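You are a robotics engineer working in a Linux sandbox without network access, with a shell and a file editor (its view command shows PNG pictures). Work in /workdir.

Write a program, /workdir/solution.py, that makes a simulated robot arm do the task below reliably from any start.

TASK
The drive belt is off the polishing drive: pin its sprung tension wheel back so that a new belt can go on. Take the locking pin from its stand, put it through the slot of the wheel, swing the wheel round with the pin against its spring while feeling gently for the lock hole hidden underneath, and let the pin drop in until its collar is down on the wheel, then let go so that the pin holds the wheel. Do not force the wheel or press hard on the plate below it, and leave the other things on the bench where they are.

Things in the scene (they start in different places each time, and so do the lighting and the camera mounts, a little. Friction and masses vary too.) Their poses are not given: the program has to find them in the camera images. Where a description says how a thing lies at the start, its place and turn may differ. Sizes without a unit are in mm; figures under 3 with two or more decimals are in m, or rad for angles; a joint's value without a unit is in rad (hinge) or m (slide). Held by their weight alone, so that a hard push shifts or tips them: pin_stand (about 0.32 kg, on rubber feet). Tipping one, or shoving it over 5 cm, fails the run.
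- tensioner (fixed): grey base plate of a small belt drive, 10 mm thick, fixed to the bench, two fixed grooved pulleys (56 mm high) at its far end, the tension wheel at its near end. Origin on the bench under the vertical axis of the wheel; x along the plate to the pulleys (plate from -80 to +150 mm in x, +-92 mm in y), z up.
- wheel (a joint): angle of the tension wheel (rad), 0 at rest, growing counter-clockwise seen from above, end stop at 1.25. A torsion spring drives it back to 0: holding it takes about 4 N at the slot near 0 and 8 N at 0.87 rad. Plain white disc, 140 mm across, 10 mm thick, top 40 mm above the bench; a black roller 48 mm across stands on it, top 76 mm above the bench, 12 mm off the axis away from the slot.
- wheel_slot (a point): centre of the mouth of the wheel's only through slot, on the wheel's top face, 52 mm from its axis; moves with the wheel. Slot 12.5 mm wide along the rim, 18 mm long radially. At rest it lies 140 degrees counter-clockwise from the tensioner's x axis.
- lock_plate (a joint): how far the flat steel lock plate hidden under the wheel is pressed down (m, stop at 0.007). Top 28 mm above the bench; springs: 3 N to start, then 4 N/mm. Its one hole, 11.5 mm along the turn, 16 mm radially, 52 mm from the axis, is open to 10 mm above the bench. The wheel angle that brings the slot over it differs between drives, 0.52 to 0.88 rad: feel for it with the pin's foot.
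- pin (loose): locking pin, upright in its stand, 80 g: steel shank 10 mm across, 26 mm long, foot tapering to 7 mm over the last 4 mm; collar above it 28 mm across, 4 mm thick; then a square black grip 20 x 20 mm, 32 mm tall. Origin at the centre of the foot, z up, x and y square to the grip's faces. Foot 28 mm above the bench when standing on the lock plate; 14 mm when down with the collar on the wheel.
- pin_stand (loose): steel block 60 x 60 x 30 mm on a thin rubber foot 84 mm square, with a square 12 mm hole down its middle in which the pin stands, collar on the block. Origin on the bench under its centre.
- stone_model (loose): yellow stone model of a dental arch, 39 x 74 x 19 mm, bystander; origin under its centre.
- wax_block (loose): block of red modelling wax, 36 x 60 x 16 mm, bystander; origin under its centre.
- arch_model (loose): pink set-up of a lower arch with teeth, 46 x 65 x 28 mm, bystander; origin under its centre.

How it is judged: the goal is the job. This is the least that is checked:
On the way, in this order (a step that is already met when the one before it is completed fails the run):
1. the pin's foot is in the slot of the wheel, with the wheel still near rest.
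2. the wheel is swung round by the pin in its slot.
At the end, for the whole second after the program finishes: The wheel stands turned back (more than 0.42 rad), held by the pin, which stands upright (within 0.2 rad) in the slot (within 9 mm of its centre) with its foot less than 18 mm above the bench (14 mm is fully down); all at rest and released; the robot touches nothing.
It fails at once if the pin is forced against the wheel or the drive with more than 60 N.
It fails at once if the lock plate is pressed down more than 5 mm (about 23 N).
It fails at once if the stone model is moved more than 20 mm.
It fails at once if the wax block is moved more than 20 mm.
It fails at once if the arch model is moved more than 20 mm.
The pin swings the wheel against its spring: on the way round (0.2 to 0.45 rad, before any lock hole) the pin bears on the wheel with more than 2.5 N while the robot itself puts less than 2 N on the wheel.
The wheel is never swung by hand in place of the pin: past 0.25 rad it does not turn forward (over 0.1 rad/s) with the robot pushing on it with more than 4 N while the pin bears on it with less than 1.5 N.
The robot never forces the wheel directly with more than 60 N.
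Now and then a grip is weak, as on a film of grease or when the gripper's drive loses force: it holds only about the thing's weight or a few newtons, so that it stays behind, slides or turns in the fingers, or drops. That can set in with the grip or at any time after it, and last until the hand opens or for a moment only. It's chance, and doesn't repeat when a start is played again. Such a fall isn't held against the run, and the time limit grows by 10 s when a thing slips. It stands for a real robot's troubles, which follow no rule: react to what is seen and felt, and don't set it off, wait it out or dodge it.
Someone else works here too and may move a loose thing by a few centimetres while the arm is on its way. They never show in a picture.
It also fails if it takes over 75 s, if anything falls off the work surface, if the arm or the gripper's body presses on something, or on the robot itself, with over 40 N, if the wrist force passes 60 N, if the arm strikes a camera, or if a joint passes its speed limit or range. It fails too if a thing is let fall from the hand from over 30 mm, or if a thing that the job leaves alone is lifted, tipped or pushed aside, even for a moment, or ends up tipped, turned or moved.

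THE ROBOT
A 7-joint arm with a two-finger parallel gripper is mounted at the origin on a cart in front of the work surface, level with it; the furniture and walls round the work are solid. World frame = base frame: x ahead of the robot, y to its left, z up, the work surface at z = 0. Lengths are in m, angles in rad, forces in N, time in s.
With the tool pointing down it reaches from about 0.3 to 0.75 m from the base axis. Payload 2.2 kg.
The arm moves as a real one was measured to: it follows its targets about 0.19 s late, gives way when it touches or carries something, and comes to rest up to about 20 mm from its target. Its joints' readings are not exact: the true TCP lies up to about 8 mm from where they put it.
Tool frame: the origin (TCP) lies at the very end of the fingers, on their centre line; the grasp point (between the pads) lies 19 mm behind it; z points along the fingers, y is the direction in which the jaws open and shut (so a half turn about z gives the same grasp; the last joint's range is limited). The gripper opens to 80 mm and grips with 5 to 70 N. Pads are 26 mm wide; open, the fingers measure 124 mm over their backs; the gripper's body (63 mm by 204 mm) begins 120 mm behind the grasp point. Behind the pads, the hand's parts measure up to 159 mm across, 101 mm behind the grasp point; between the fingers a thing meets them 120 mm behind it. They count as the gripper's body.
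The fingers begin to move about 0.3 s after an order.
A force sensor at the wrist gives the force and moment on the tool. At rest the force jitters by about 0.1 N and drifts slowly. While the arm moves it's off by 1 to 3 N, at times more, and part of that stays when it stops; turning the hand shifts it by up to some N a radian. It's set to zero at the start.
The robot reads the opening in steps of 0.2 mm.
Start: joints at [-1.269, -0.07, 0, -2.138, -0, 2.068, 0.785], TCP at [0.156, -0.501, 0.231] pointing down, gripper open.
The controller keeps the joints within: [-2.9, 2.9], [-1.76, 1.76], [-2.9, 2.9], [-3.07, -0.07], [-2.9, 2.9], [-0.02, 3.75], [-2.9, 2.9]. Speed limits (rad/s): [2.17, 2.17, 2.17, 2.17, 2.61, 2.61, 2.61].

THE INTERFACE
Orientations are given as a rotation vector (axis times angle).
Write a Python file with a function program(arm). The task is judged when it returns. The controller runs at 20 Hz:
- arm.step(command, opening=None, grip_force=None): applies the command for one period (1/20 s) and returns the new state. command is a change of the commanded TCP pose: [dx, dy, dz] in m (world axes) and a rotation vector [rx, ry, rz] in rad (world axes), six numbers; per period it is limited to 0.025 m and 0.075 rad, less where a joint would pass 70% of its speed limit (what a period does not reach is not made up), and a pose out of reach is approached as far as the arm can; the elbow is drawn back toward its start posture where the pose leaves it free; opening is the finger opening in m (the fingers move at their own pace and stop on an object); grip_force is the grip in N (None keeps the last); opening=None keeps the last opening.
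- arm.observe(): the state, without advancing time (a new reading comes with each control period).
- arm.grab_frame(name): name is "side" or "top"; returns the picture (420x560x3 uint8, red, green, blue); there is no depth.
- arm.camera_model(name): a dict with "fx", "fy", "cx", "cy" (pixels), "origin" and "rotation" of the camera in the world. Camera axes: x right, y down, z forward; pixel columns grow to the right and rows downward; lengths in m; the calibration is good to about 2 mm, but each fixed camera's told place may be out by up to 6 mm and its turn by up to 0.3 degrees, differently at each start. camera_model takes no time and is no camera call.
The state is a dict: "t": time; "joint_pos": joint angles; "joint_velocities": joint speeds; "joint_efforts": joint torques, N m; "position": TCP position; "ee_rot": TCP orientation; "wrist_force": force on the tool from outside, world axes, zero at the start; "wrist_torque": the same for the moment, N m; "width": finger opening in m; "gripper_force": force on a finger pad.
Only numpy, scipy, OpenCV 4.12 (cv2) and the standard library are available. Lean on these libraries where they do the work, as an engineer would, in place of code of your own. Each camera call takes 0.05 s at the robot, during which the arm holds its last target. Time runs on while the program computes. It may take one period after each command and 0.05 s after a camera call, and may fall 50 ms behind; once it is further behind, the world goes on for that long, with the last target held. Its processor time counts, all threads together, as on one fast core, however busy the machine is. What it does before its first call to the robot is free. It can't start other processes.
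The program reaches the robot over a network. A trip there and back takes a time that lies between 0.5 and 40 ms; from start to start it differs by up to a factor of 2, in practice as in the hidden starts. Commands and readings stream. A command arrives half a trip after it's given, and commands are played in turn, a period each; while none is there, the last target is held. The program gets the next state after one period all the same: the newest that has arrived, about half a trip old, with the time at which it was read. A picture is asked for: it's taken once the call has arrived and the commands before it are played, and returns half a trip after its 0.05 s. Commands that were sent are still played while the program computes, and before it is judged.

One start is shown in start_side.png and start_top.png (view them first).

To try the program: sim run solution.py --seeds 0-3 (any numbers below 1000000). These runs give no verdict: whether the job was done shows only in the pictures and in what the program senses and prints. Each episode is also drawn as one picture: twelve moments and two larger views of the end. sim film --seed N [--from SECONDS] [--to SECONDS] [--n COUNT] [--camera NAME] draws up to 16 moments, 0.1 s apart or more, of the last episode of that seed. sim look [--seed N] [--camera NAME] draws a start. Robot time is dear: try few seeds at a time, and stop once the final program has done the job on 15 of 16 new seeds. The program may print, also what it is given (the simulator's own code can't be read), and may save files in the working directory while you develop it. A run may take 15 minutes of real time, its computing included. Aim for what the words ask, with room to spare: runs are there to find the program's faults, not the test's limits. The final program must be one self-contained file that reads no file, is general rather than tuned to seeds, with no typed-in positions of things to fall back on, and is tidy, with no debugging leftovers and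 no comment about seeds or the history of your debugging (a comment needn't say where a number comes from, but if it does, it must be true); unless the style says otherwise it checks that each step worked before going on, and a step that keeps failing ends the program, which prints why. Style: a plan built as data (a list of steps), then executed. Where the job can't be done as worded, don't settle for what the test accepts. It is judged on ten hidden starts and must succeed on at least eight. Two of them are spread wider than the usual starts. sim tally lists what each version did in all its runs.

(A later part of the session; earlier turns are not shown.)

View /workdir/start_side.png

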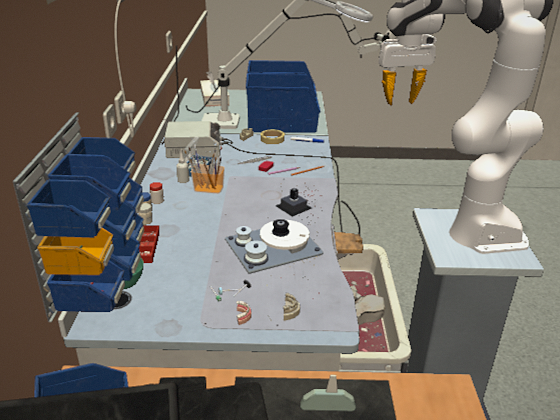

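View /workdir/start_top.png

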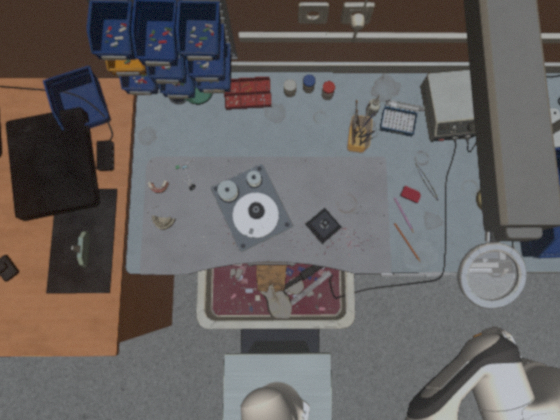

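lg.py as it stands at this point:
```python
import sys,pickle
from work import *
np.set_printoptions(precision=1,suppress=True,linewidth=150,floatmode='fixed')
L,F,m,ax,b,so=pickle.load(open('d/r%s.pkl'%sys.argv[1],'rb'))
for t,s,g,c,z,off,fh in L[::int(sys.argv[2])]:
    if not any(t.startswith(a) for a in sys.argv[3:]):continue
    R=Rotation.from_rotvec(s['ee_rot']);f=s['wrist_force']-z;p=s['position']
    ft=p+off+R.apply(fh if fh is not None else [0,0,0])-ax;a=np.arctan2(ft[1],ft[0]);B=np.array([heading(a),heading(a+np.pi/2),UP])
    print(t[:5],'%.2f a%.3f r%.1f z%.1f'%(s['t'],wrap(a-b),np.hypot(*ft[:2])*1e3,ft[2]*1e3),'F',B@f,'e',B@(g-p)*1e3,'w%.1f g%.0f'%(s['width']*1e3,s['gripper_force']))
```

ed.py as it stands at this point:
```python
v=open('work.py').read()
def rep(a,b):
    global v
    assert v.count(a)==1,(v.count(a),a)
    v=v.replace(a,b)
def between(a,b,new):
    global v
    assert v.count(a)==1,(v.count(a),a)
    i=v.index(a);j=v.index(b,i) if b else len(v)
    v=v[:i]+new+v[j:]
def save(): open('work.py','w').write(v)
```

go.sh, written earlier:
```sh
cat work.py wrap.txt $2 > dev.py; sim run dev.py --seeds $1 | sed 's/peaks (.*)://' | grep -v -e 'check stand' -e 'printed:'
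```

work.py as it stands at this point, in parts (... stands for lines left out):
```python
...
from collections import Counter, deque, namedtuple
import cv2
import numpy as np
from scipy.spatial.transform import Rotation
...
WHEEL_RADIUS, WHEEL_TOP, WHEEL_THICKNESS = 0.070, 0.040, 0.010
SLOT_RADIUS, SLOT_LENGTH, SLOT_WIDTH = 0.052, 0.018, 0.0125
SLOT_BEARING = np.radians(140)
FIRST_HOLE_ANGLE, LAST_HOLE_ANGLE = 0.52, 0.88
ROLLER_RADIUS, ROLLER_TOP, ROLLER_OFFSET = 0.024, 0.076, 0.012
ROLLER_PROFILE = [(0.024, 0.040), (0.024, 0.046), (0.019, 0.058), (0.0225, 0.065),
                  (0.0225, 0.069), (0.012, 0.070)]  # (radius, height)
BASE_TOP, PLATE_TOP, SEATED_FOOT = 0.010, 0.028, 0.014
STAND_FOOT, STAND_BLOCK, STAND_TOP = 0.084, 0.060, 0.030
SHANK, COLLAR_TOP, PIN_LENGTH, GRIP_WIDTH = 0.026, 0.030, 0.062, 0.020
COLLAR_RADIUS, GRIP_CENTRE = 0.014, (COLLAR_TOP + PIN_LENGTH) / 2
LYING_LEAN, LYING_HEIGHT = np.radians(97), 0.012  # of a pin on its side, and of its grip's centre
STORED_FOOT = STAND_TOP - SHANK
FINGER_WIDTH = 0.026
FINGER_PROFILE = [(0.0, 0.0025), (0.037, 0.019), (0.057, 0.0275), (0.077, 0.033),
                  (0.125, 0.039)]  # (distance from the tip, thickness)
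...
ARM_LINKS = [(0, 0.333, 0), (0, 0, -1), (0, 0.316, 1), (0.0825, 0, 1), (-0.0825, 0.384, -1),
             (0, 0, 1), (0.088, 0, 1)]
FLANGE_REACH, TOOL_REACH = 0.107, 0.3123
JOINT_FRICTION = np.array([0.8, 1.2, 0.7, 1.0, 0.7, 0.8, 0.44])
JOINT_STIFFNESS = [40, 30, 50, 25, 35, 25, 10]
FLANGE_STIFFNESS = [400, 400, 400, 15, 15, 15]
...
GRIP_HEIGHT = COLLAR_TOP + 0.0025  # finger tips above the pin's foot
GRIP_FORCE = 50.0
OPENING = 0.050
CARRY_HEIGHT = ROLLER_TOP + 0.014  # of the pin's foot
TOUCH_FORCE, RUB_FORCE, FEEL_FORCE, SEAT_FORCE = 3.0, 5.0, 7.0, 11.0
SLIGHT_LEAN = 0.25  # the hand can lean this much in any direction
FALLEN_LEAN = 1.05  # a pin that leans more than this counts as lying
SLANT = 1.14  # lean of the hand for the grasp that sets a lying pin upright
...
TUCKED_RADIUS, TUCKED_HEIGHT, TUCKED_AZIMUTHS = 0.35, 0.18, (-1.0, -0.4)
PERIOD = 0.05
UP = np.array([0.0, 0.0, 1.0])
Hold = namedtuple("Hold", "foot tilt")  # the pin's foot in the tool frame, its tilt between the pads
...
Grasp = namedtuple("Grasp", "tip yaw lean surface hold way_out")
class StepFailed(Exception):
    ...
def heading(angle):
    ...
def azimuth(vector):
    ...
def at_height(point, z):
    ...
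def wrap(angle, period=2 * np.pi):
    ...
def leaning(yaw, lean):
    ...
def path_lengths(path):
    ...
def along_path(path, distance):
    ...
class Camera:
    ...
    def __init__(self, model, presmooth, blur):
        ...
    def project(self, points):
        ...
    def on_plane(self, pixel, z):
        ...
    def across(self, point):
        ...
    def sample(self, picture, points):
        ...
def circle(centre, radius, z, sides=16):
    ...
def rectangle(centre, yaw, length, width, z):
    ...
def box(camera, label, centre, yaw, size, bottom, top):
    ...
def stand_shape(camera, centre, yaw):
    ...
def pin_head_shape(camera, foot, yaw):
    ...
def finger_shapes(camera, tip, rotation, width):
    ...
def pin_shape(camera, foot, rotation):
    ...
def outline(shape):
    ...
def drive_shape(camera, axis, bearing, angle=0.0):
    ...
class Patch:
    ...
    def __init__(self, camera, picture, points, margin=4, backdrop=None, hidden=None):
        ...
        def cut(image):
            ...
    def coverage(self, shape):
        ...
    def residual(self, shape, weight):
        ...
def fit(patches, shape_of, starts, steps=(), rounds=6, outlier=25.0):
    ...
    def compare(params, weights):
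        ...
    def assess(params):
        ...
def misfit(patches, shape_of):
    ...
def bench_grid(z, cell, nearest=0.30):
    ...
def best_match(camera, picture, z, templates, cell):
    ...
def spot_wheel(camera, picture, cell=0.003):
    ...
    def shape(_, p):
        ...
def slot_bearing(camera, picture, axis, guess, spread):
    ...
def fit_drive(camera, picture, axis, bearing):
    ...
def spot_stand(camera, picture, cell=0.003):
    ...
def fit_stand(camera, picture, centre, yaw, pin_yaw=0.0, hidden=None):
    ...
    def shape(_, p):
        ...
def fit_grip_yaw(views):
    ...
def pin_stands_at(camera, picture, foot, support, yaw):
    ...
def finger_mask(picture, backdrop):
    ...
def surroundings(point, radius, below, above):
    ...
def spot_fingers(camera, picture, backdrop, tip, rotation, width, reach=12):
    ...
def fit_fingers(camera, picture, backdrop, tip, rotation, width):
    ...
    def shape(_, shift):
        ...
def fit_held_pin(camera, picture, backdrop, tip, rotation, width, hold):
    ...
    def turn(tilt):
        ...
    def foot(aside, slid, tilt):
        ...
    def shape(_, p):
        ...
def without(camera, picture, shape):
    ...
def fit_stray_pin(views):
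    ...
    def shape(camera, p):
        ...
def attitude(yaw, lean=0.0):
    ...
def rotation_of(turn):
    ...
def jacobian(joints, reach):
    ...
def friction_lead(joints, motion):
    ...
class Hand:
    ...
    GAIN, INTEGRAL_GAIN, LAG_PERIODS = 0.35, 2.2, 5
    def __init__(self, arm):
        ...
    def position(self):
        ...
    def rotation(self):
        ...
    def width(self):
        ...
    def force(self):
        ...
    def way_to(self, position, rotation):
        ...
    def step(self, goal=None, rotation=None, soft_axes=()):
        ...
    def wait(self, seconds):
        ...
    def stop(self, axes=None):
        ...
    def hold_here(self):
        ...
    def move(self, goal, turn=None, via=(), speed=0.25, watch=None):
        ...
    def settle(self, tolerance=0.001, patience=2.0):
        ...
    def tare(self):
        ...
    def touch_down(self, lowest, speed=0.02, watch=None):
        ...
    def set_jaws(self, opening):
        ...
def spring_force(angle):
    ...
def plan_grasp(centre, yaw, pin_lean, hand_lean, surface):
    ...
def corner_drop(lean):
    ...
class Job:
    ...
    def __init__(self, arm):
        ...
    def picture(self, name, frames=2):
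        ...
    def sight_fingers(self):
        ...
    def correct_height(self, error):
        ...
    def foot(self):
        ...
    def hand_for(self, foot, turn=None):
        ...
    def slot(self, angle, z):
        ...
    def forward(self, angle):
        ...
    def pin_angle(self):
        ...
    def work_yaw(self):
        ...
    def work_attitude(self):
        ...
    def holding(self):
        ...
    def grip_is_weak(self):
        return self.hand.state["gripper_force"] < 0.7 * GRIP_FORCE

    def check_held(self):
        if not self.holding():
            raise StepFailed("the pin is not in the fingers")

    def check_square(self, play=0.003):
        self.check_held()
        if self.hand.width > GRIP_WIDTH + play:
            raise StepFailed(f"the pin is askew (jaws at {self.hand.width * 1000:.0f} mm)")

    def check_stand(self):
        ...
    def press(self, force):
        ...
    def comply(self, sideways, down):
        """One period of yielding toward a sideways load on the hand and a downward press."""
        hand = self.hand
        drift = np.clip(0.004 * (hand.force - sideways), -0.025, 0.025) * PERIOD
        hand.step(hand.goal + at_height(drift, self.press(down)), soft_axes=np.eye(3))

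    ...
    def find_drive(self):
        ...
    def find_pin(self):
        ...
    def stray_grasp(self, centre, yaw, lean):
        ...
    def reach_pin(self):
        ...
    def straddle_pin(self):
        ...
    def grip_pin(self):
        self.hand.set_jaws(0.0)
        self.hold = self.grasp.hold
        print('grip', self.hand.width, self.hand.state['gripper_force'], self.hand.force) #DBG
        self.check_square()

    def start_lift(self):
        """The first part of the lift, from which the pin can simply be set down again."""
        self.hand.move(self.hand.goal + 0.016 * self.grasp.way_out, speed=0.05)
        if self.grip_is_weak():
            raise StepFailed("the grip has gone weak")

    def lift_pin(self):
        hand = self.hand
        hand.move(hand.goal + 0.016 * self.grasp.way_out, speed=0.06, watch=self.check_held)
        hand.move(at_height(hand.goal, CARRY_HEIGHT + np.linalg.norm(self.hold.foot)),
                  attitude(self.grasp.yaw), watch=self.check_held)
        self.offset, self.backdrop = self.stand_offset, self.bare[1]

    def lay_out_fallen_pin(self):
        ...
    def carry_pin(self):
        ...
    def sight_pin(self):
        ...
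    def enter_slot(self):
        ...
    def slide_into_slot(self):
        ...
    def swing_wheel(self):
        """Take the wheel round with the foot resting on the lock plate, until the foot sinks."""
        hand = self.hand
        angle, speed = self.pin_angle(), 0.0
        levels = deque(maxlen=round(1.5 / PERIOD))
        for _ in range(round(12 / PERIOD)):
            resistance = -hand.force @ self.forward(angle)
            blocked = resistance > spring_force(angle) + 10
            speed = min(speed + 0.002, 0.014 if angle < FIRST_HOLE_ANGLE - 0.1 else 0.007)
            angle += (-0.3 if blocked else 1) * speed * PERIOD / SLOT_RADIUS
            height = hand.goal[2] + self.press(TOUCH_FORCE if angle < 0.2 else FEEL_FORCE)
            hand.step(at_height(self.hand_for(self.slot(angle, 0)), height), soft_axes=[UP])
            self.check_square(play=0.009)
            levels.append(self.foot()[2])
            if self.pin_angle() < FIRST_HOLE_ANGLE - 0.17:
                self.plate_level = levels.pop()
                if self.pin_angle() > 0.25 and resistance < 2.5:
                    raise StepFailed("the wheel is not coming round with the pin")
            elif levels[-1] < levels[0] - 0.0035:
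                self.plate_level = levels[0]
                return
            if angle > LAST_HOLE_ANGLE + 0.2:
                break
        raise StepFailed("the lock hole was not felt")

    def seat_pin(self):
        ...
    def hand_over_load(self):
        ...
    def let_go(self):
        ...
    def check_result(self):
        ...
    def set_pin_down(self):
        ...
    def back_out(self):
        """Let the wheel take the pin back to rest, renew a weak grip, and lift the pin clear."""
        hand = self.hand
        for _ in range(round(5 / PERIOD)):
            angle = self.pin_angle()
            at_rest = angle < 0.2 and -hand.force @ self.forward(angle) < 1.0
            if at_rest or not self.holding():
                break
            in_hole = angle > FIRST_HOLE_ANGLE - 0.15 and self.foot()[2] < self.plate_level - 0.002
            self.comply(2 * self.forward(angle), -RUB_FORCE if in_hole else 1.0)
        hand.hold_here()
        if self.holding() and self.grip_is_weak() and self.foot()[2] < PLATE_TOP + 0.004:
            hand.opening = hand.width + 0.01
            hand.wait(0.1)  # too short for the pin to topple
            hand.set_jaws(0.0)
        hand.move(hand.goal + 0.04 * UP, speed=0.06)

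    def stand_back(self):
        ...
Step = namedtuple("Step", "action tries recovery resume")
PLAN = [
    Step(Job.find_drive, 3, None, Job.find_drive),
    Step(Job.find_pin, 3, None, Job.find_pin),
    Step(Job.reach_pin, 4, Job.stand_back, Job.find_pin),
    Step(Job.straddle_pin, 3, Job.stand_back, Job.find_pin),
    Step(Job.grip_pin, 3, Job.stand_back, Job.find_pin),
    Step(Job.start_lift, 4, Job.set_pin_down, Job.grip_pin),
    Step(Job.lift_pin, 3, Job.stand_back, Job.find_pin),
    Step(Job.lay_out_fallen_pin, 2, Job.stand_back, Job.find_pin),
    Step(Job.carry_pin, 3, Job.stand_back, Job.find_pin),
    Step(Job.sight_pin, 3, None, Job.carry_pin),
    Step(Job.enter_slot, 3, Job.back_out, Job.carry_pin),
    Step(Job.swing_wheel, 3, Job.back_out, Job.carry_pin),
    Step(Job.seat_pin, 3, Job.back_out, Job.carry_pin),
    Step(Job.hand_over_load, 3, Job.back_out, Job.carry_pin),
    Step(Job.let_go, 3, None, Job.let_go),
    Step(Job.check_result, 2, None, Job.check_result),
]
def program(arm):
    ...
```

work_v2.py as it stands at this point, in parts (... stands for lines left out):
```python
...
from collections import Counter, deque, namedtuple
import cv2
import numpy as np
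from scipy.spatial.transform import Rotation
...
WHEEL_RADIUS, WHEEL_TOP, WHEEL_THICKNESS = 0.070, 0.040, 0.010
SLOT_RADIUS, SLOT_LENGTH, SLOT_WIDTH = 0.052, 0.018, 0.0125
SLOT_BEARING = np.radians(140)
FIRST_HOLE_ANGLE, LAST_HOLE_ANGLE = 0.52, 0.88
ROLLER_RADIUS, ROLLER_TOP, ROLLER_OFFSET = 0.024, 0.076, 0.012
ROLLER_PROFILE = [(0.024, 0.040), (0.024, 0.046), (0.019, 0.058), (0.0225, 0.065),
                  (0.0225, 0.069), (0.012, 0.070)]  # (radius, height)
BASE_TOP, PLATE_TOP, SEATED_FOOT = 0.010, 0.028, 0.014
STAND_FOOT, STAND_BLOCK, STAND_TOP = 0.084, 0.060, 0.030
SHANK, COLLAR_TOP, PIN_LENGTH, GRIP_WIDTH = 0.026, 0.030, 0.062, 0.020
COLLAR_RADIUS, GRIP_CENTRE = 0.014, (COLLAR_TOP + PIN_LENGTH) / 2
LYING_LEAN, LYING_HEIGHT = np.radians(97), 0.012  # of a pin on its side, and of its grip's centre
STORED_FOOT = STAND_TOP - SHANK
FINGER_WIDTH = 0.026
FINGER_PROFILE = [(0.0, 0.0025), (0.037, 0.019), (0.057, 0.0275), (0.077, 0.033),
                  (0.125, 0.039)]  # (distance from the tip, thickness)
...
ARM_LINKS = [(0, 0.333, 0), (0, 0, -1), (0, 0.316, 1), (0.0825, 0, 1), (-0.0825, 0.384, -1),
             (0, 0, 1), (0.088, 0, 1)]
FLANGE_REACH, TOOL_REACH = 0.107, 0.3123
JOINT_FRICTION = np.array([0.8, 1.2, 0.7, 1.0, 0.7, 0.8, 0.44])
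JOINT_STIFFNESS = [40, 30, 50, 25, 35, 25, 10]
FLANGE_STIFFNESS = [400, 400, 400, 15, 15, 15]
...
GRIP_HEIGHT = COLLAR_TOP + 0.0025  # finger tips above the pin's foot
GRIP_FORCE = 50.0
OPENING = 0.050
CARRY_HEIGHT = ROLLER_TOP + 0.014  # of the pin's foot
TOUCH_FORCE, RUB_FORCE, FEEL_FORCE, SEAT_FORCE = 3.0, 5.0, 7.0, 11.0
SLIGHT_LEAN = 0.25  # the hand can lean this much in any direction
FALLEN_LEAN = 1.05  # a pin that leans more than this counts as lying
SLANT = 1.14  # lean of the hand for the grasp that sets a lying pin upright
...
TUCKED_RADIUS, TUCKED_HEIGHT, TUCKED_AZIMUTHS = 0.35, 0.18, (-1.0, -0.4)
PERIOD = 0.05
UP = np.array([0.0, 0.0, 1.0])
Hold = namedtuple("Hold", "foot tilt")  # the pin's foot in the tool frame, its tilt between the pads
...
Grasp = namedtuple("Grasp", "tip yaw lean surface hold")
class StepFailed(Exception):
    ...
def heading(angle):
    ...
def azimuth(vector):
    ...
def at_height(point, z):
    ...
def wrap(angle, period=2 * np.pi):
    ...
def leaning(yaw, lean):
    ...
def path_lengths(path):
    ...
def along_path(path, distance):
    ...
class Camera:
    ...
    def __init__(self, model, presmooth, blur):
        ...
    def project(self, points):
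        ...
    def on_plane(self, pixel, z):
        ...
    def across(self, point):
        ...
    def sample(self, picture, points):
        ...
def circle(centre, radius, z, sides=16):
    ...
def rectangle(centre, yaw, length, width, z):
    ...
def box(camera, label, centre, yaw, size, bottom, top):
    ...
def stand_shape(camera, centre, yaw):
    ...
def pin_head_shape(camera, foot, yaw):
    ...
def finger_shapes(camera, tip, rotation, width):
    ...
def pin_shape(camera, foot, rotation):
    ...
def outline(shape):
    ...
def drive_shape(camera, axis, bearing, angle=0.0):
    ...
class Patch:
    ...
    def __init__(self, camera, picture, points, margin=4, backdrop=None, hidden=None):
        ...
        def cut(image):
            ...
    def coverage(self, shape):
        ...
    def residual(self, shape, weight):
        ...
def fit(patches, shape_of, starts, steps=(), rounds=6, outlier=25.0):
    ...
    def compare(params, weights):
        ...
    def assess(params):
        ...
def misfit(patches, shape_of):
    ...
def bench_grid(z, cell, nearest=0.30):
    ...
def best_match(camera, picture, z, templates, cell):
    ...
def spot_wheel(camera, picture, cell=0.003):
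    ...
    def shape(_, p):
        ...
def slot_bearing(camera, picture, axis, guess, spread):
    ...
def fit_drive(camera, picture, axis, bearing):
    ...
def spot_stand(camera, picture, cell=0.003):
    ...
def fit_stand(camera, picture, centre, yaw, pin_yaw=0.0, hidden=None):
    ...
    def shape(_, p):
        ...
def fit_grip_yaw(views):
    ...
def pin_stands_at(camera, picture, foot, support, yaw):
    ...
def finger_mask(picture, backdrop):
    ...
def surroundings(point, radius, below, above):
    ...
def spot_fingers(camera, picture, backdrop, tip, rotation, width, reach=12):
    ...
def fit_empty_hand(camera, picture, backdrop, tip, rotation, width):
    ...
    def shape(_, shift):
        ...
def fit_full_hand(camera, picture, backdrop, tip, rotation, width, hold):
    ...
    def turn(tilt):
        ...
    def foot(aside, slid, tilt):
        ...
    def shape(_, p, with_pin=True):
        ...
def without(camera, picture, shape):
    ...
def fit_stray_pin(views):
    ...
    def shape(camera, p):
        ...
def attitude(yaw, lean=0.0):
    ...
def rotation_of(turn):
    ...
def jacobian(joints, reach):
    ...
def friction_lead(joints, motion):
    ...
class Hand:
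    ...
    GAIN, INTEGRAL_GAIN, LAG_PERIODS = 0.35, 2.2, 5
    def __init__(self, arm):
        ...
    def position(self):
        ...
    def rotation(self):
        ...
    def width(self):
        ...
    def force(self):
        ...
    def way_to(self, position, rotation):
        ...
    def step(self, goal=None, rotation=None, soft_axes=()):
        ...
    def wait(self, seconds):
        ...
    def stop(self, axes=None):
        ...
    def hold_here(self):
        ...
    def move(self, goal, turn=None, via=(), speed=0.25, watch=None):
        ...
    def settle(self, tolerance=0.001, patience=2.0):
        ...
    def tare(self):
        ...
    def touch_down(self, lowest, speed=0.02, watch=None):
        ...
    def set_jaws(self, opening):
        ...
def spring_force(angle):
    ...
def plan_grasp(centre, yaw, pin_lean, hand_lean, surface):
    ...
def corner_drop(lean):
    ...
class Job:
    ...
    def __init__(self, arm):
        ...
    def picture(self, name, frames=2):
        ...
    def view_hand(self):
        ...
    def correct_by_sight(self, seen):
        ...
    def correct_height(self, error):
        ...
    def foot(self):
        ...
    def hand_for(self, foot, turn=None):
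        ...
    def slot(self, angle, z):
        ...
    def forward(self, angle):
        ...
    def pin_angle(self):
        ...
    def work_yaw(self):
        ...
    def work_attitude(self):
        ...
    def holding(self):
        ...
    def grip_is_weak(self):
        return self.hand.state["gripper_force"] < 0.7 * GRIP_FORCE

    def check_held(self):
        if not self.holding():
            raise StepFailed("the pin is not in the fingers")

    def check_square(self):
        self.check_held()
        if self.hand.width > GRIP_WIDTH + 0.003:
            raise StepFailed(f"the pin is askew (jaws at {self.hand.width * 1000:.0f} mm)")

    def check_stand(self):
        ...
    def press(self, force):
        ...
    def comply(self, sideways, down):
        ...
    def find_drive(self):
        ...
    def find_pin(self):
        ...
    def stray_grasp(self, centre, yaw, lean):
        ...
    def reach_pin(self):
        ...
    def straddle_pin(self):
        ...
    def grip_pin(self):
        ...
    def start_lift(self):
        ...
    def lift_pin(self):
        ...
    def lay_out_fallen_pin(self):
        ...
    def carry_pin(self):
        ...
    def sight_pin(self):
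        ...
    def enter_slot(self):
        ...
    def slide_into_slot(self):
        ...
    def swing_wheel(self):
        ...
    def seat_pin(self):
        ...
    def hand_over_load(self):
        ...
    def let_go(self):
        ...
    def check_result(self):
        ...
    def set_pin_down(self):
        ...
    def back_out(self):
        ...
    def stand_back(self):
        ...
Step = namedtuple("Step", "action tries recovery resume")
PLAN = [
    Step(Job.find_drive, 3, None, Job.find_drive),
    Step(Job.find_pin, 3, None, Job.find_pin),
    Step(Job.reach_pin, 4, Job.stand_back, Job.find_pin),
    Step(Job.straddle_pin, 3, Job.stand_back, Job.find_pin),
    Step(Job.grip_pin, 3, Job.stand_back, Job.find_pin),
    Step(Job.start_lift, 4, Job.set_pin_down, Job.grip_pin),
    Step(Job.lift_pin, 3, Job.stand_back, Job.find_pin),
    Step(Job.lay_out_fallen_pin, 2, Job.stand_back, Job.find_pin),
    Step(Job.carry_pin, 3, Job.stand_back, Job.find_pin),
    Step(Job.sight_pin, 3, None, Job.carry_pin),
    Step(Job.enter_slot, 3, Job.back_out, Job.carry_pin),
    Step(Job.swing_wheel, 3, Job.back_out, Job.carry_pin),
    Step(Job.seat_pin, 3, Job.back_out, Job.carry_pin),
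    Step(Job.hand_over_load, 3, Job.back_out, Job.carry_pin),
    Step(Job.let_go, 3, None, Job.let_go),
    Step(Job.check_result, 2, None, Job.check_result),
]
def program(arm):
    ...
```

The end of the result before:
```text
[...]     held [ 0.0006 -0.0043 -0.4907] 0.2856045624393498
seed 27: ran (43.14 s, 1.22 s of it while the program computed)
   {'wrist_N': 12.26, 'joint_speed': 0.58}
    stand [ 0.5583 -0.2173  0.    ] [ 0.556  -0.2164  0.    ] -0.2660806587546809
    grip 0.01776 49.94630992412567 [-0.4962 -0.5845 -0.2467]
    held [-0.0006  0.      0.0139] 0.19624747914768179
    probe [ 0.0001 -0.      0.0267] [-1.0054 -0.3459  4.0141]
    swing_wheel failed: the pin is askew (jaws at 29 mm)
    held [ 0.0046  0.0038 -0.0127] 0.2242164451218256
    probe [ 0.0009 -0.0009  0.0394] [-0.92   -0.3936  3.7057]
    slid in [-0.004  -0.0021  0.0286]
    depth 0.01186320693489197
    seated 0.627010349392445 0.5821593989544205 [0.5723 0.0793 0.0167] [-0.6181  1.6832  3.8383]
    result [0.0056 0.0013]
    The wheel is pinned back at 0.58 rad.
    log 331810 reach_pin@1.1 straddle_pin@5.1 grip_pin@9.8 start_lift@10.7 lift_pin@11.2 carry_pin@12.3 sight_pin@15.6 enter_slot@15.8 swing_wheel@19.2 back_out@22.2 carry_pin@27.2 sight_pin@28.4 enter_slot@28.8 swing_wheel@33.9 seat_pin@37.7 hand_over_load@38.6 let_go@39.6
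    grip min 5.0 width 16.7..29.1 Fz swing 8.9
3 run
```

```bash
cd /workdir; python3 lg.py 329542 3 swing | awk '$2>49'
```

```text
swing 49.40 a0.009 r50.9 z27.3 F [-0.1  1.3  2.2] e [1.0 0.8 0.7] w18.0 g50
swing 49.55 a0.009 r50.8 z27.4 F [0.0 0.9 0.8] e [ 1.1  2.2 -0.4] w18.0 g50
swing 49.70 a0.016 r50.7 z27.3 F [ 0.3 -0.3  1.7] e [ 1.2  3.9 -1.9] w18.0 g50
swing 49.85 a0.033 r50.1 z27.3 F [-0.0 -0.3  2.1] e [ 1.6  5.0 -2.7] w18.0 g50
swing 50.00 a0.069 r49.9 z27.2 F [ 0.3 -2.3  2.6] e [ 1.8  5.2 -3.3] w18.0 g50
swing 50.15 a0.071 r50.0 z27.2 F [-0.2 -2.5  2.4] e [ 1.4  7.1 -4.7] w18.0 g50
swing 50.30 a0.078 r50.0 z27.2 F [-0.2 -4.8  3.2] e [ 1.0  8.7 -8.0] w18.0 g51
swing 50.45 a0.104 r50.0 z27.1 F [-0.7 -4.9  5.3] e [  0.9   9.5 -10.5] w18.0 g51
swing 50.60 a0.156 r50.1 z26.8 F [-1.1 -5.5  5.3] e [  1.0   8.9 -11.6] w18.0 g51
swing 50.75 a0.208 r50.2 z26.6 F [-1.4 -5.6  6.2] e [  1.1   8.3 -12.4] w18.0 g51
swing 50.90 a0.244 r50.3 z26.5 F [-1.8 -5.8  6.4] e [  0.9   8.4 -12.8] w18.0 g51
swing 51.05 a0.285 r50.8 z26.5 F [-2.0 -6.3  7.4] e [  0.6   7.7 -13.1] w18.0 g51
swing 51.20 a0.327 r51.2 z26.4 F [-2.5 -6.4  6.8] e [  0.3   6.6 -13.0] w18.0 g51
swing 51.35 a0.361 r51.7 z26.3 F [-2.5 -6.5  7.1] e [ -0.0   6.0 -12.9] w18.0 g51
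swing 51.50 a0.388 r51.9 z26.3 F [-2.6 -6.8  7.4] e [ -0.3   5.7 -12.8] w18.0 g51
swing 51.65 a0.415 r52.1 z26.3 F [-2.2 -7.4  7.3] e [ -0.4   5.4 -12.5] w18.0 g51
swing 51.80 a0.446 r52.1 z26.3 F [-2.5 -6.8  7.3] e [ -0.4   4.8 -12.1] w18.0 g51
swing 51.95 a0.474 r52.1 z26.3 F [-2.2 -6.8  7.2] e [ -0.3   4.4 -11.9] w18.0 g51
swing 52.10 a0.494 r52.0 z26.3 F [-2.1 -7.4  7.7] e [ -0.2   4.5 -11.6] w18.0 g51
swing 52.25 a0.515 r52.0 z26.3 F [-1.9 -7.5  8.0] e [ -0.2   4.4 -11.0] w18.0 g51
swing 52.40 a0.540 r51.9 z26.3 F [-2.1 -7.6  7.4] e [ -0.1   4.2 -10.6] w18.0 g51
swing 52.55 a0.566 r51.9 z26.3 F [-2.3 -7.8  7.5] e [ -0.0   3.9 -10.2] w18.0 g51
swing 52.70 a0.588 r51.8 z26.3 F [-1.7 -7.8  7.3] e [ 0.0  3.8 -9.9] w18.0 g51
swing 52.85 a0.608 r51.7 z26.3 F [-1.5 -8.0  7.8] e [ 0.1  3.8 -9.5] w18.0 g51
swing 53.00 a0.630 r51.7 z26.3 F [-1.7 -8.2  7.9] e [ 0.2  3.7 -8.9] w18.0 g51
swing 53.15 a0.653 r51.6 z26.3 F [-2.3 -8.2  7.8] e [ 0.2  3.6 -8.3] w18.0 g51
swing 53.30 a0.675 r51.6 z26.3 F [-2.0 -8.4  7.6] e [ 0.3  3.5 -7.9] w18.0 g51
swing 53.45 a0.698 r51.6 z26.3 F [-2.2 -8.5  7.5] e [ 0.3  3.4 -7.5] w18.0 g51
swing 53.60 a0.721 r51.6 z26.3 F [-2.8 -8.1  7.3] e [ 0.3  3.2 -7.1] w18.0 g51
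swing 53.75 a0.754 r51.6 z26.3 F [-2.6 -8.3  6.8] e [ 0.3  2.6 -7.0] w18.0 g51
swing 53.90 a0.779 r51.7 z26.3 F [-2.7 -7.8  7.2] e [ 0.2  2.3 -7.1] w18.0 g51
swing 54.05 a0.798 r51.8 z26.3 F [-3.1 -8.3  7.0] e [ 0.1  2.4 -7.1] w18.0 g51
swing 54.20 a0.824 r52.1 z26.3 F [-3.1 -8.3  5.8] e [-0.1  2.1 -7.2] w18.0 g50
swing 54.35 a0.887 r54.8 z24.7 F [-2.4 -7.1  1.2] e [-2.6  0.1 -8.2] w18.0 g50
swing 54.50 a0.897 r55.6 z24.0 F [-3.5 -9.1  4.9] e [ -3.4   0.6 -10.7] w18.0 g51
swing 54.65 a0.896 r55.6 z23.9 F [-3.5 -8.8  5.7] e [ -3.5   1.6 -12.2] w18.0 g51
swing 54.80 a0.898 r55.7 z23.8 F [-4.0 -9.3  6.1] e [ -3.6   2.6 -13.0] w18.0 g51
swing 54.95 a0.900 r55.7 z23.7 F [ -4.0 -10.1   6.6] e [ -3.7   3.4 -13.5] w18.0 g51
swing 55.10 a0.903 r55.6 z23.5 F [ -3.6 -11.3   7.2] e [ -3.6   4.2 -13.5] w18.0 g51
swing 55.25 a0.906 r55.5 z23.3 F [ -3.2 -11.9   7.6] e [ -3.5   5.1 -13.2] w18.0 g51
swing 55.40 a0.910 r55.3 z23.2 F [ -2.3 -13.2   7.9] e [ -3.5   6.0 -12.6] w18.0 g51
swing 55.55 a0.913 r55.3 z23.2 F [ -2.2 -14.1   7.0] e [ -3.6   6.8 -12.2] w18.0 g50
swing 55.70 a0.917 r55.2 z23.2 F [ -1.9 -15.3   7.2] e [ -3.6   7.5 -12.1] w18.0 g50
swing 65.41 a0.014 r52.1 z27.3 F [1.2 1.2 4.3] e [-0.1  1.0  1.2] w18.0 g50
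swing 65.56 a0.017 r52.1 z27.8 F [ 0.3 -0.5  1.2] e [-0.1  2.2  1.2] w18.0 g51
swing 65.71 a0.025 r51.8 z27.7 F [-0.1 -0.7  1.6] e [ 0.1  3.9 -0.2] w18.0 g51
swing 65.86 a0.057 r51.5 z27.7 F [-0.1 -0.9  2.4] e [ 0.4  4.3 -1.0] w18.0 g51
swing 66.01 a0.074 r51.1 z27.7 F [ 1.0 -2.7  2.3] e [ 0.7  5.4 -1.4] w18.0 g51
swing 66.16 a0.078 r51.1 z27.6 F [ 0.9 -3.9  2.6] e [ 0.3  7.3 -3.7] w18.0 g51
swing 66.31 a0.084 r51.2 z27.6 F [ 0.4 -5.1  4.2] e [-0.1  9.0 -6.6] w18.0 g51
swing 66.46 a0.116 r51.1 z27.5 F [ 0.5 -5.8  5.5] e [-0.1  9.4 -8.5] w18.0 g51
swing 66.61 a0.175 r50.9 z27.2 F [-0.5 -6.3  6.3] e [ 0.3  8.4 -9.2] w18.0 g51
swing 66.76 a0.230 r50.9 z27.2 F [-0.7 -6.1  6.6] e [ 0.5  7.7 -9.7] w18.0 g51
swing 66.91 a0.272 r50.8 z27.2 F [-1.3 -6.6  6.0] e [  0.5   7.6 -10.0] w18.0 g51
swing 67.06 a0.313 r50.9 z27.2 F [-2.2 -6.9  6.3] e [  0.6   6.5 -10.7] w18.0 g51
swing 67.21 a0.346 r51.1 z27.1 F [-2.4 -7.2  6.4] e [  0.5   5.9 -11.2] w18.0 g51
swing 67.36 a0.366 r51.4 z26.9 F [-2.0 -7.1  6.9] e [  0.3   5.9 -11.4] w18.0 g51
swing 67.51 a0.386 r51.6 z26.9 F [-2.3 -7.3  7.4] e [  0.0   5.9 -11.3] w18.0 g51
swing 67.66 a0.413 r51.9 z26.9 F [-2.6 -7.9  6.9] e [ -0.2   5.6 -11.1] w18.0 g51
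swing 67.81 a0.438 r52.1 z26.9 F [-2.6 -7.7  6.8] e [ -0.3   5.3 -11.2] w18.0 g51
swing 67.96 a0.458 r52.2 z26.9 F [-2.3 -7.8  7.1] e [ -0.5   5.3 -11.3] w18.0 g51
swing 68.11 a0.482 r52.3 z26.8 F [-2.1 -7.8  7.5] e [ -0.5   5.2 -11.1] w18.0 g51
swing 68.26 a0.509 r52.2 z26.8 F [-2.2 -8.6  7.2] e [ -0.4   4.8 -10.8] w18.0 g51
swing 68.41 a0.537 r52.1 z26.8 F [-1.8 -8.5  7.7] e [ -0.3   4.5 -10.5] w18.0 g51
swing 68.56 a0.563 r52.0 z26.8 F [-2.3 -8.6  7.8] e [ -0.2   4.2 -10.0] w18.0 g51
swing 68.71 a0.586 r51.9 z26.8 F [-2.3 -8.7  7.7] e [-0.1  4.1 -9.5] w18.0 g51
swing 68.86 a0.608 r51.8 z26.8 F [-1.8 -8.6  8.0] e [ 0.0  4.0 -8.9] w18.0 g51
swing 69.01 a0.631 r51.7 z26.9 F [-1.8 -9.1  7.4] e [ 0.1  3.8 -8.4] w18.0 g51
swing 69.16 a0.655 r51.6 z26.8 F [-1.8 -8.9  8.1] e [ 0.2  3.7 -8.0] w18.0 g51
swing 69.31 a0.678 r51.5 z26.8 F [-1.5 -9.1  8.0] e [ 0.3  3.5 -7.3] w18.0 g51
swing 69.46 a0.709 r51.4 z26.9 F [-1.6 -9.0  8.0] e [ 0.4  3.0 -6.5] w18.0 g51
swing 69.61 a0.737 r51.4 z26.9 F [-2.2 -8.6  7.3] e [ 0.5  2.6 -5.9] w18.0 g51
swing 69.76 a0.756 r51.4 z26.9 F [-2.6 -8.9  7.2] e [ 0.4  2.6 -5.7] w18.0 g51
swing 69.91 a0.778 r51.5 z26.8 F [-2.8 -9.0  6.7] e [ 0.4  2.6 -5.6] w18.0 g51
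swing 70.06 a0.835 r53.3 z25.9 F [-2.3 -8.9  1.2] e [-1.3  0.8 -5.5] w18.0 g50
swing 70.21 a0.863 r55.9 z24.5 F [-2.0 -9.9  3.6] e [-3.7  0.4 -8.2] w18.0 g50
swing 70.36 a0.860 r56.5 z23.4 F [ -1.6 -11.1   3.4] e [-4.3  1.6 -9.7] w18.0 g50
```

```bash
cd /workdir; python3 - <<'E'
from ed import *
rep('''    def check_square(self, play=0.003):''','''    def check_square(self):''')
rep("GRIP_WIDTH + play","GRIP_WIDTH + 0.003")
between("            self.check_square(play=0.009)","        raise StepFailed(\"the lock hole was",'''            self.check_square()
            if self.pin_angle() < FIRST_HOLE_ANGLE - 0.17:
                if self.pin_angle() > 0.25 and resistance < 2.5:
                    raise StepFailed("the wheel is not coming round with the pin")
                levels.clear()
            # The plate's level is taken from a moment ago, as a weakly held pin creeps up the pads.
            levels.append(self.foot()[2])
            self.plate_level = levels[0]
            caught = resistance > spring_force(angle) + 4
            if self.plate_level - levels[-1] > (0.0015 if caught else 0.0035):
                return
            if angle > LAST_HOLE_ANGLE + 0.28:
                break
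''')
rep("-RUB_FORCE if in_hole else 1.0","-RUB_FORCE if in_hole else TOUCH_FORCE")
rep("self.grip_is_weak() and self.foot()[2] < PLATE_TOP + 0.004","self.grip_is_weak() and self.foot()[2] < WHEEL_TOP - 0.003")
rep('''        hand = self.hand
        hand.move(hand.goal + 0.016''','''        hand = self.hand
        hand.move(hand.goal + 0.016''')
save()
E
grep -v '#DBG' work.py > solution.py
F='grep -v -e stands -e drawn -e drive -e offset -e touch'; sh go.sh 25-26 f_weak.txt | $F; sh go.sh 28-39 | $F | grep -v -e depth -e '  stand' -e 'grip 0' | sed 's/reach_pin@.*//'
```

```text
seed 25: ran (40.15 s, 1.33 s of it while the program computed)
   {'wrist_N': 12.91, 'joint_speed': 0.34}
    stand [0.5644 0.2582 0.    ] [0.5661 0.2597 0.    ] -0.15372850811256167
    grip 0.01776 49.96516942977905 [-0.0801 -0.3099 -0.9308]
    held [-0.0011 -0.0022  0.0091] 0.3520457327095587
    probe [ 0.0007 -0.0001  0.029 ] [-0.8134  0.1862  3.795 ]
    swing_wheel failed: the pin is askew (jaws at 23 mm)
    held [ 0.0029 -0.0001  0.1189] 0.3848383691290789
    probe [ 0.0001 -0.0001  0.028 ] [-0.6757 -0.1132  4.024 ]
    depth 0.01273570998017231
    seated 0.8234053619159214 0.7832797776791849 [0.5697 0.0056 0.0145] [0.6593 1.7611 3.1909]
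    result [ 0.0043 -0.0001]
    The wheel is pinned back at 0.78 rad.
    log 327863 reach_pin@1.1 straddle_pin@6.4 grip_pin@11.4 start_lift@12.2 lift_pin@12.7 carry_pin@13.8 sight_pin@16.8 enter_slot@17.1 swing_wheel@19.9 back_out@21.6 carry_pin@24.7 sight_pin@26.0 enter_slot@26.3 swing_wheel@29.6 seat_pin@34.5 hand_over_load@35.4 let_go@36.5
    grip min 5.1 width 17.8..23.1 Fz swing 7.9
seed 26: ran (38.69 s, 1.49 s of it while the program computed)
   {'wrist_N': 11.97, 'joint_speed': 0.57}
    stand [ 0.5591 -0.1745  0.    ] [ 0.5605 -0.1744  0.    ] -0.08821812051262934
    grip 0.01776 49.95895206928253 [-0.0512 -0.3927  0.1923]
    held [-0.0016 -0.0022  0.0031] 0.30238565228170955
    probe [0.001  0.0003 0.0292] [-0.8504  0.147   3.3538]
    swing_wheel failed: the pin is askew (jaws at 23 mm)
    held [0.0024 0.     0.1007] 0.3761425617823732
    probe [-0.0008 -0.0012  0.0281] [-1.8225 -1.2924  3.7621]
    depth 0.012851686928402856
    seated 0.6588665550763548 0.6208617901750251 [0.592  0.0699 0.0146] [0.6689 1.6928 2.7912]
    result [ 0.0047 -0.0007]
    The wheel is pinned back at 0.62 rad.
    log 323746 reach_pin@1.1 straddle_pin@5.1 grip_pin@10.2 start_lift@11.0 lift_pin@11.5 carry_pin@12.7 sight_pin@15.6 enter_slot@16.2 swing_wheel@19.4 back_out@21.2 carry_pin@24.3 sight_pin@25.7 enter_slot@26.0 swing_wheel@29.4 seat_pin@33.1 hand_over_load@34.0 let_go@35.1
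    grip min 5.0 width 17.8..23.3 Fz swing 8.0
2 run
seed 28: ran (28.73 s, 1.41 s of it while the program computed)
   {'wrist_N': 13.44, 'joint_speed': 0.42}
    held [ 0.0001 -0.001  -0.0007] 0.3070195771052291
    probe [0.0002 0.     0.0269] [-1.3223 -0.2756  3.4497]
    seated 0.6128031677133179 0.5821625171740421 [0.4946 0.0819 0.0132] [1.5111 0.994  3.0964]
    result [ 0.004  -0.0006]
    The wheel is pinned back at 0.58 rad.
    log 316935 
    grip min 50.0 width 17.8..17.8 Fz swing 7.2
seed 29: ran (28.22 s, 0.79 s of it while the program computed)
   {'wrist_N': 13.55, 'joint_speed': 0.59}
    held [-0.0024 -0.0015 -0.0117] 0.3150452260467043
    probe [ 0.0008 -0.0004  0.0282] [-0.7772  0.271   3.2921]
    seated 0.6634138591502414 0.6281467376954848 [0.5985 0.0124 0.0143] [0.9101 0.8054 4.5397]
    result [ 0.0018 -0.0004]
    The wheel is pinned back at 0.63 rad.
    log 344758 
    grip min 50.0 width 17.8..17.8 Fz swing 7.6
seed 30: ran (29.83 s, 1.04 s of it while the program computed)
   {'wrist_N': 14.97, 'joint_speed': 0.57}
    held [ 0.0003 -0.0015  0.016 ] 0.2556801360285847
    probe [ 0.0008 -0.0005  0.028 ] [-0.6434 -0.5445  3.9723]
    seated 0.8827444167605432 0.8452306213297973 [0.4892 0.0644 0.0142] [0.685  1.6888 3.0282]
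    result [0.0044 0.0001]
    The wheel is pinned back at 0.85 rad.
    log 311460 
    grip min 50.0 width 17.8..17.8 Fz swing 7.8
seed 31: ran (27.98 s, 1.2 s of it while the program computed)
   {'wrist_N': 12.46, 'joint_speed': 0.6}
    held [ 0.0011 -0.0003 -0.033 ] 0.27323703345793243
    probe [-0.0002 -0.0003  0.0269] [-0.9594 -0.9864  3.5672]
    seated 0.6432554346329251 0.6040228207493548 [ 0.6235 -0.0213  0.0132] [0.0965 1.6424 3.8596]
    result [0.004  0.0009]
    The wheel is pinned back at 0.60 rad.
    log 315601 
    grip min 50.0 width 18.2..18.2 Fz swing 7.8
seed 32: ran (29.43 s, 1.31 s of it while the program computed)
   {'wrist_N': 16.44, 'joint_speed': 0.53}
    held [ 0.0001 -0.0016  0.0032] 0.2523380413611305
    probe [ 0.     -0.0005  0.028 ] [-1.1501 -0.7503  4.4277]
    seated 0.8485167918944114 0.811258857827684 [0.506  0.0842 0.0143] [1.0935 1.5013 2.3465]
    result [ 0.0043 -0.0006]
    The wheel is pinned back at 0.81 rad.
    log 338828 
    grip min 50.0 width 17.8..17.8 Fz swing 7.8
seed 33: ran (29.02 s, 1.11 s of it while the program computed)
   {'wrist_N': 15.24, 'joint_speed': 0.56}
    held [-0.0005 -0.0021 -0.0112] 0.15541968343956067
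    probe [0.0006 0.0003 0.0286] [-0.4272  0.219   3.759 ]
    seated 0.72643520803061 0.6888563382235677 [0.5329 0.0794 0.015 ] [0.7904 1.7886 3.0082]
    result [0.0039 0.0003]
    The wheel is pinned back at 0.69 rad.
    log 344735 
    grip min 50.0 width 17.8..17.8 Fz swing 7.9
seed 34: ran (29.37 s, 1.06 s of it while the program computed)
   {'wrist_N': 14.46, 'joint_speed': 0.34}
    held [ 0.0007 -0.0028 -0.0037] 0.2058863678636766
    probe [0.0006 0.0002 0.029 ] [-1.3913 -0.3283  3.9685]
    seated 0.8375504704234338 0.801935120917884 [0.5113 0.0002 0.0152] [0.3047 1.7343 2.5864]
    result [0.0043 0.0007]
    The wheel is pinned back at 0.80 rad.
    log 347214 
    grip min 50.0 width 17.8..17.8 Fz swing 7.8
seed 35: ran (30.62 s, 1.36 s of it while the program computed)
   {'wrist_N': 12.52, 'joint_speed': 0.37}
    held [ 0.0003 -0.001   0.0086] 0.44149205451818246
    probe [0.0006 0.0003 0.0277] [-0.8984  0.4993  3.9404]
    seated 0.8259982828289418 0.8011392791540572 [ 0.6206 -0.0112  0.0142] [-1.609   1.0328  2.7112]
    result [0.0021 0.0011]
    The wheel is pinned back at 0.80 rad.
    log 340065 
    grip min 50.0 width 18.0..18.0 Fz swing 7.8
seed 36: ran (28.7 s, 1.28 s of it while the program computed)
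   {'wrist_N': 12.43, 'joint_speed': 0.35}
    held [ 0.0006 -0.0026  0.0136] 0.41668402266958715
    probe [ 0.0009 -0.0005  0.0292] [-0.698  -0.3031  3.288 ]
    seated 0.6509156636905975 0.6167840391818262 [ 0.5869 -0.007   0.0153] [0.4667 1.2295 4.3886]
    result [ 0.004  -0.0008]
    The wheel is pinned back at 0.62 rad.
    log 316947 
    grip min 50.0 width 17.8..17.8 Fz swing 7.4
seed 37: ran (28.45 s, 1.14 s of it while the program computed)
   {'wrist_N': 13.45, 'joint_speed': 0.46}
    held [ 0.0032 -0.0025  0.0023] 0.21356516140314083
    probe [0.0004 0.     0.0285] [-0.9823 -0.1915  3.9309]
    seated 0.5765385956042106 0.5416230976910721 [0.5112 0.0336 0.0148] [1.4661 1.2928 2.8887]
    result [0.0048 0.0002]
    The wheel is pinned back at 0.54 rad.
    log 350041 
    grip min 50.0 width 17.8..17.8 Fz swing 7.3
seed 38: ran (29.11 s, 1.15 s of it while the program computed)
   {'wrist_N': 12.48, 'joint_speed': 0.58}
    held [-0.     -0.002  -0.0106] 0.3466595348698382
    probe [0.0009 0.0001 0.029 ] [-0.7918 -0.0567  3.5752]
    seated 0.7107505286675551 0.6711718097144237 [0.6473 0.0286 0.0153] [0.2417 1.7575 3.8529]
    result [0.0049 0.0011]
    The wheel is pinned back at 0.67 rad.
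    log 328403 
    grip min 49.9 width 17.8..18.0 Fz swing 7.7
seed 39: ran (29.72 s, 1.03 s of it while the program computed)
   {'wrist_N': 12.62, 'joint_speed': 0.58}
    held [ 0.001  -0.      0.0078] 0.11867421240183244
    probe [-0.0001 -0.0009  0.0266] [-1.5365 -1.1881  4.189 ]
    seated 0.8327560494194106 0.7966887913528033 [0.5423 0.038  0.013 ] [-0.0887  1.5149  1.8385]
    result [ 0.0046 -0.0004]
    The wheel is pinned back at 0.80 rad.
    log 333641 
    grip min 50.0 width 17.8..17.8 Fz swing 7.9
12 run
```

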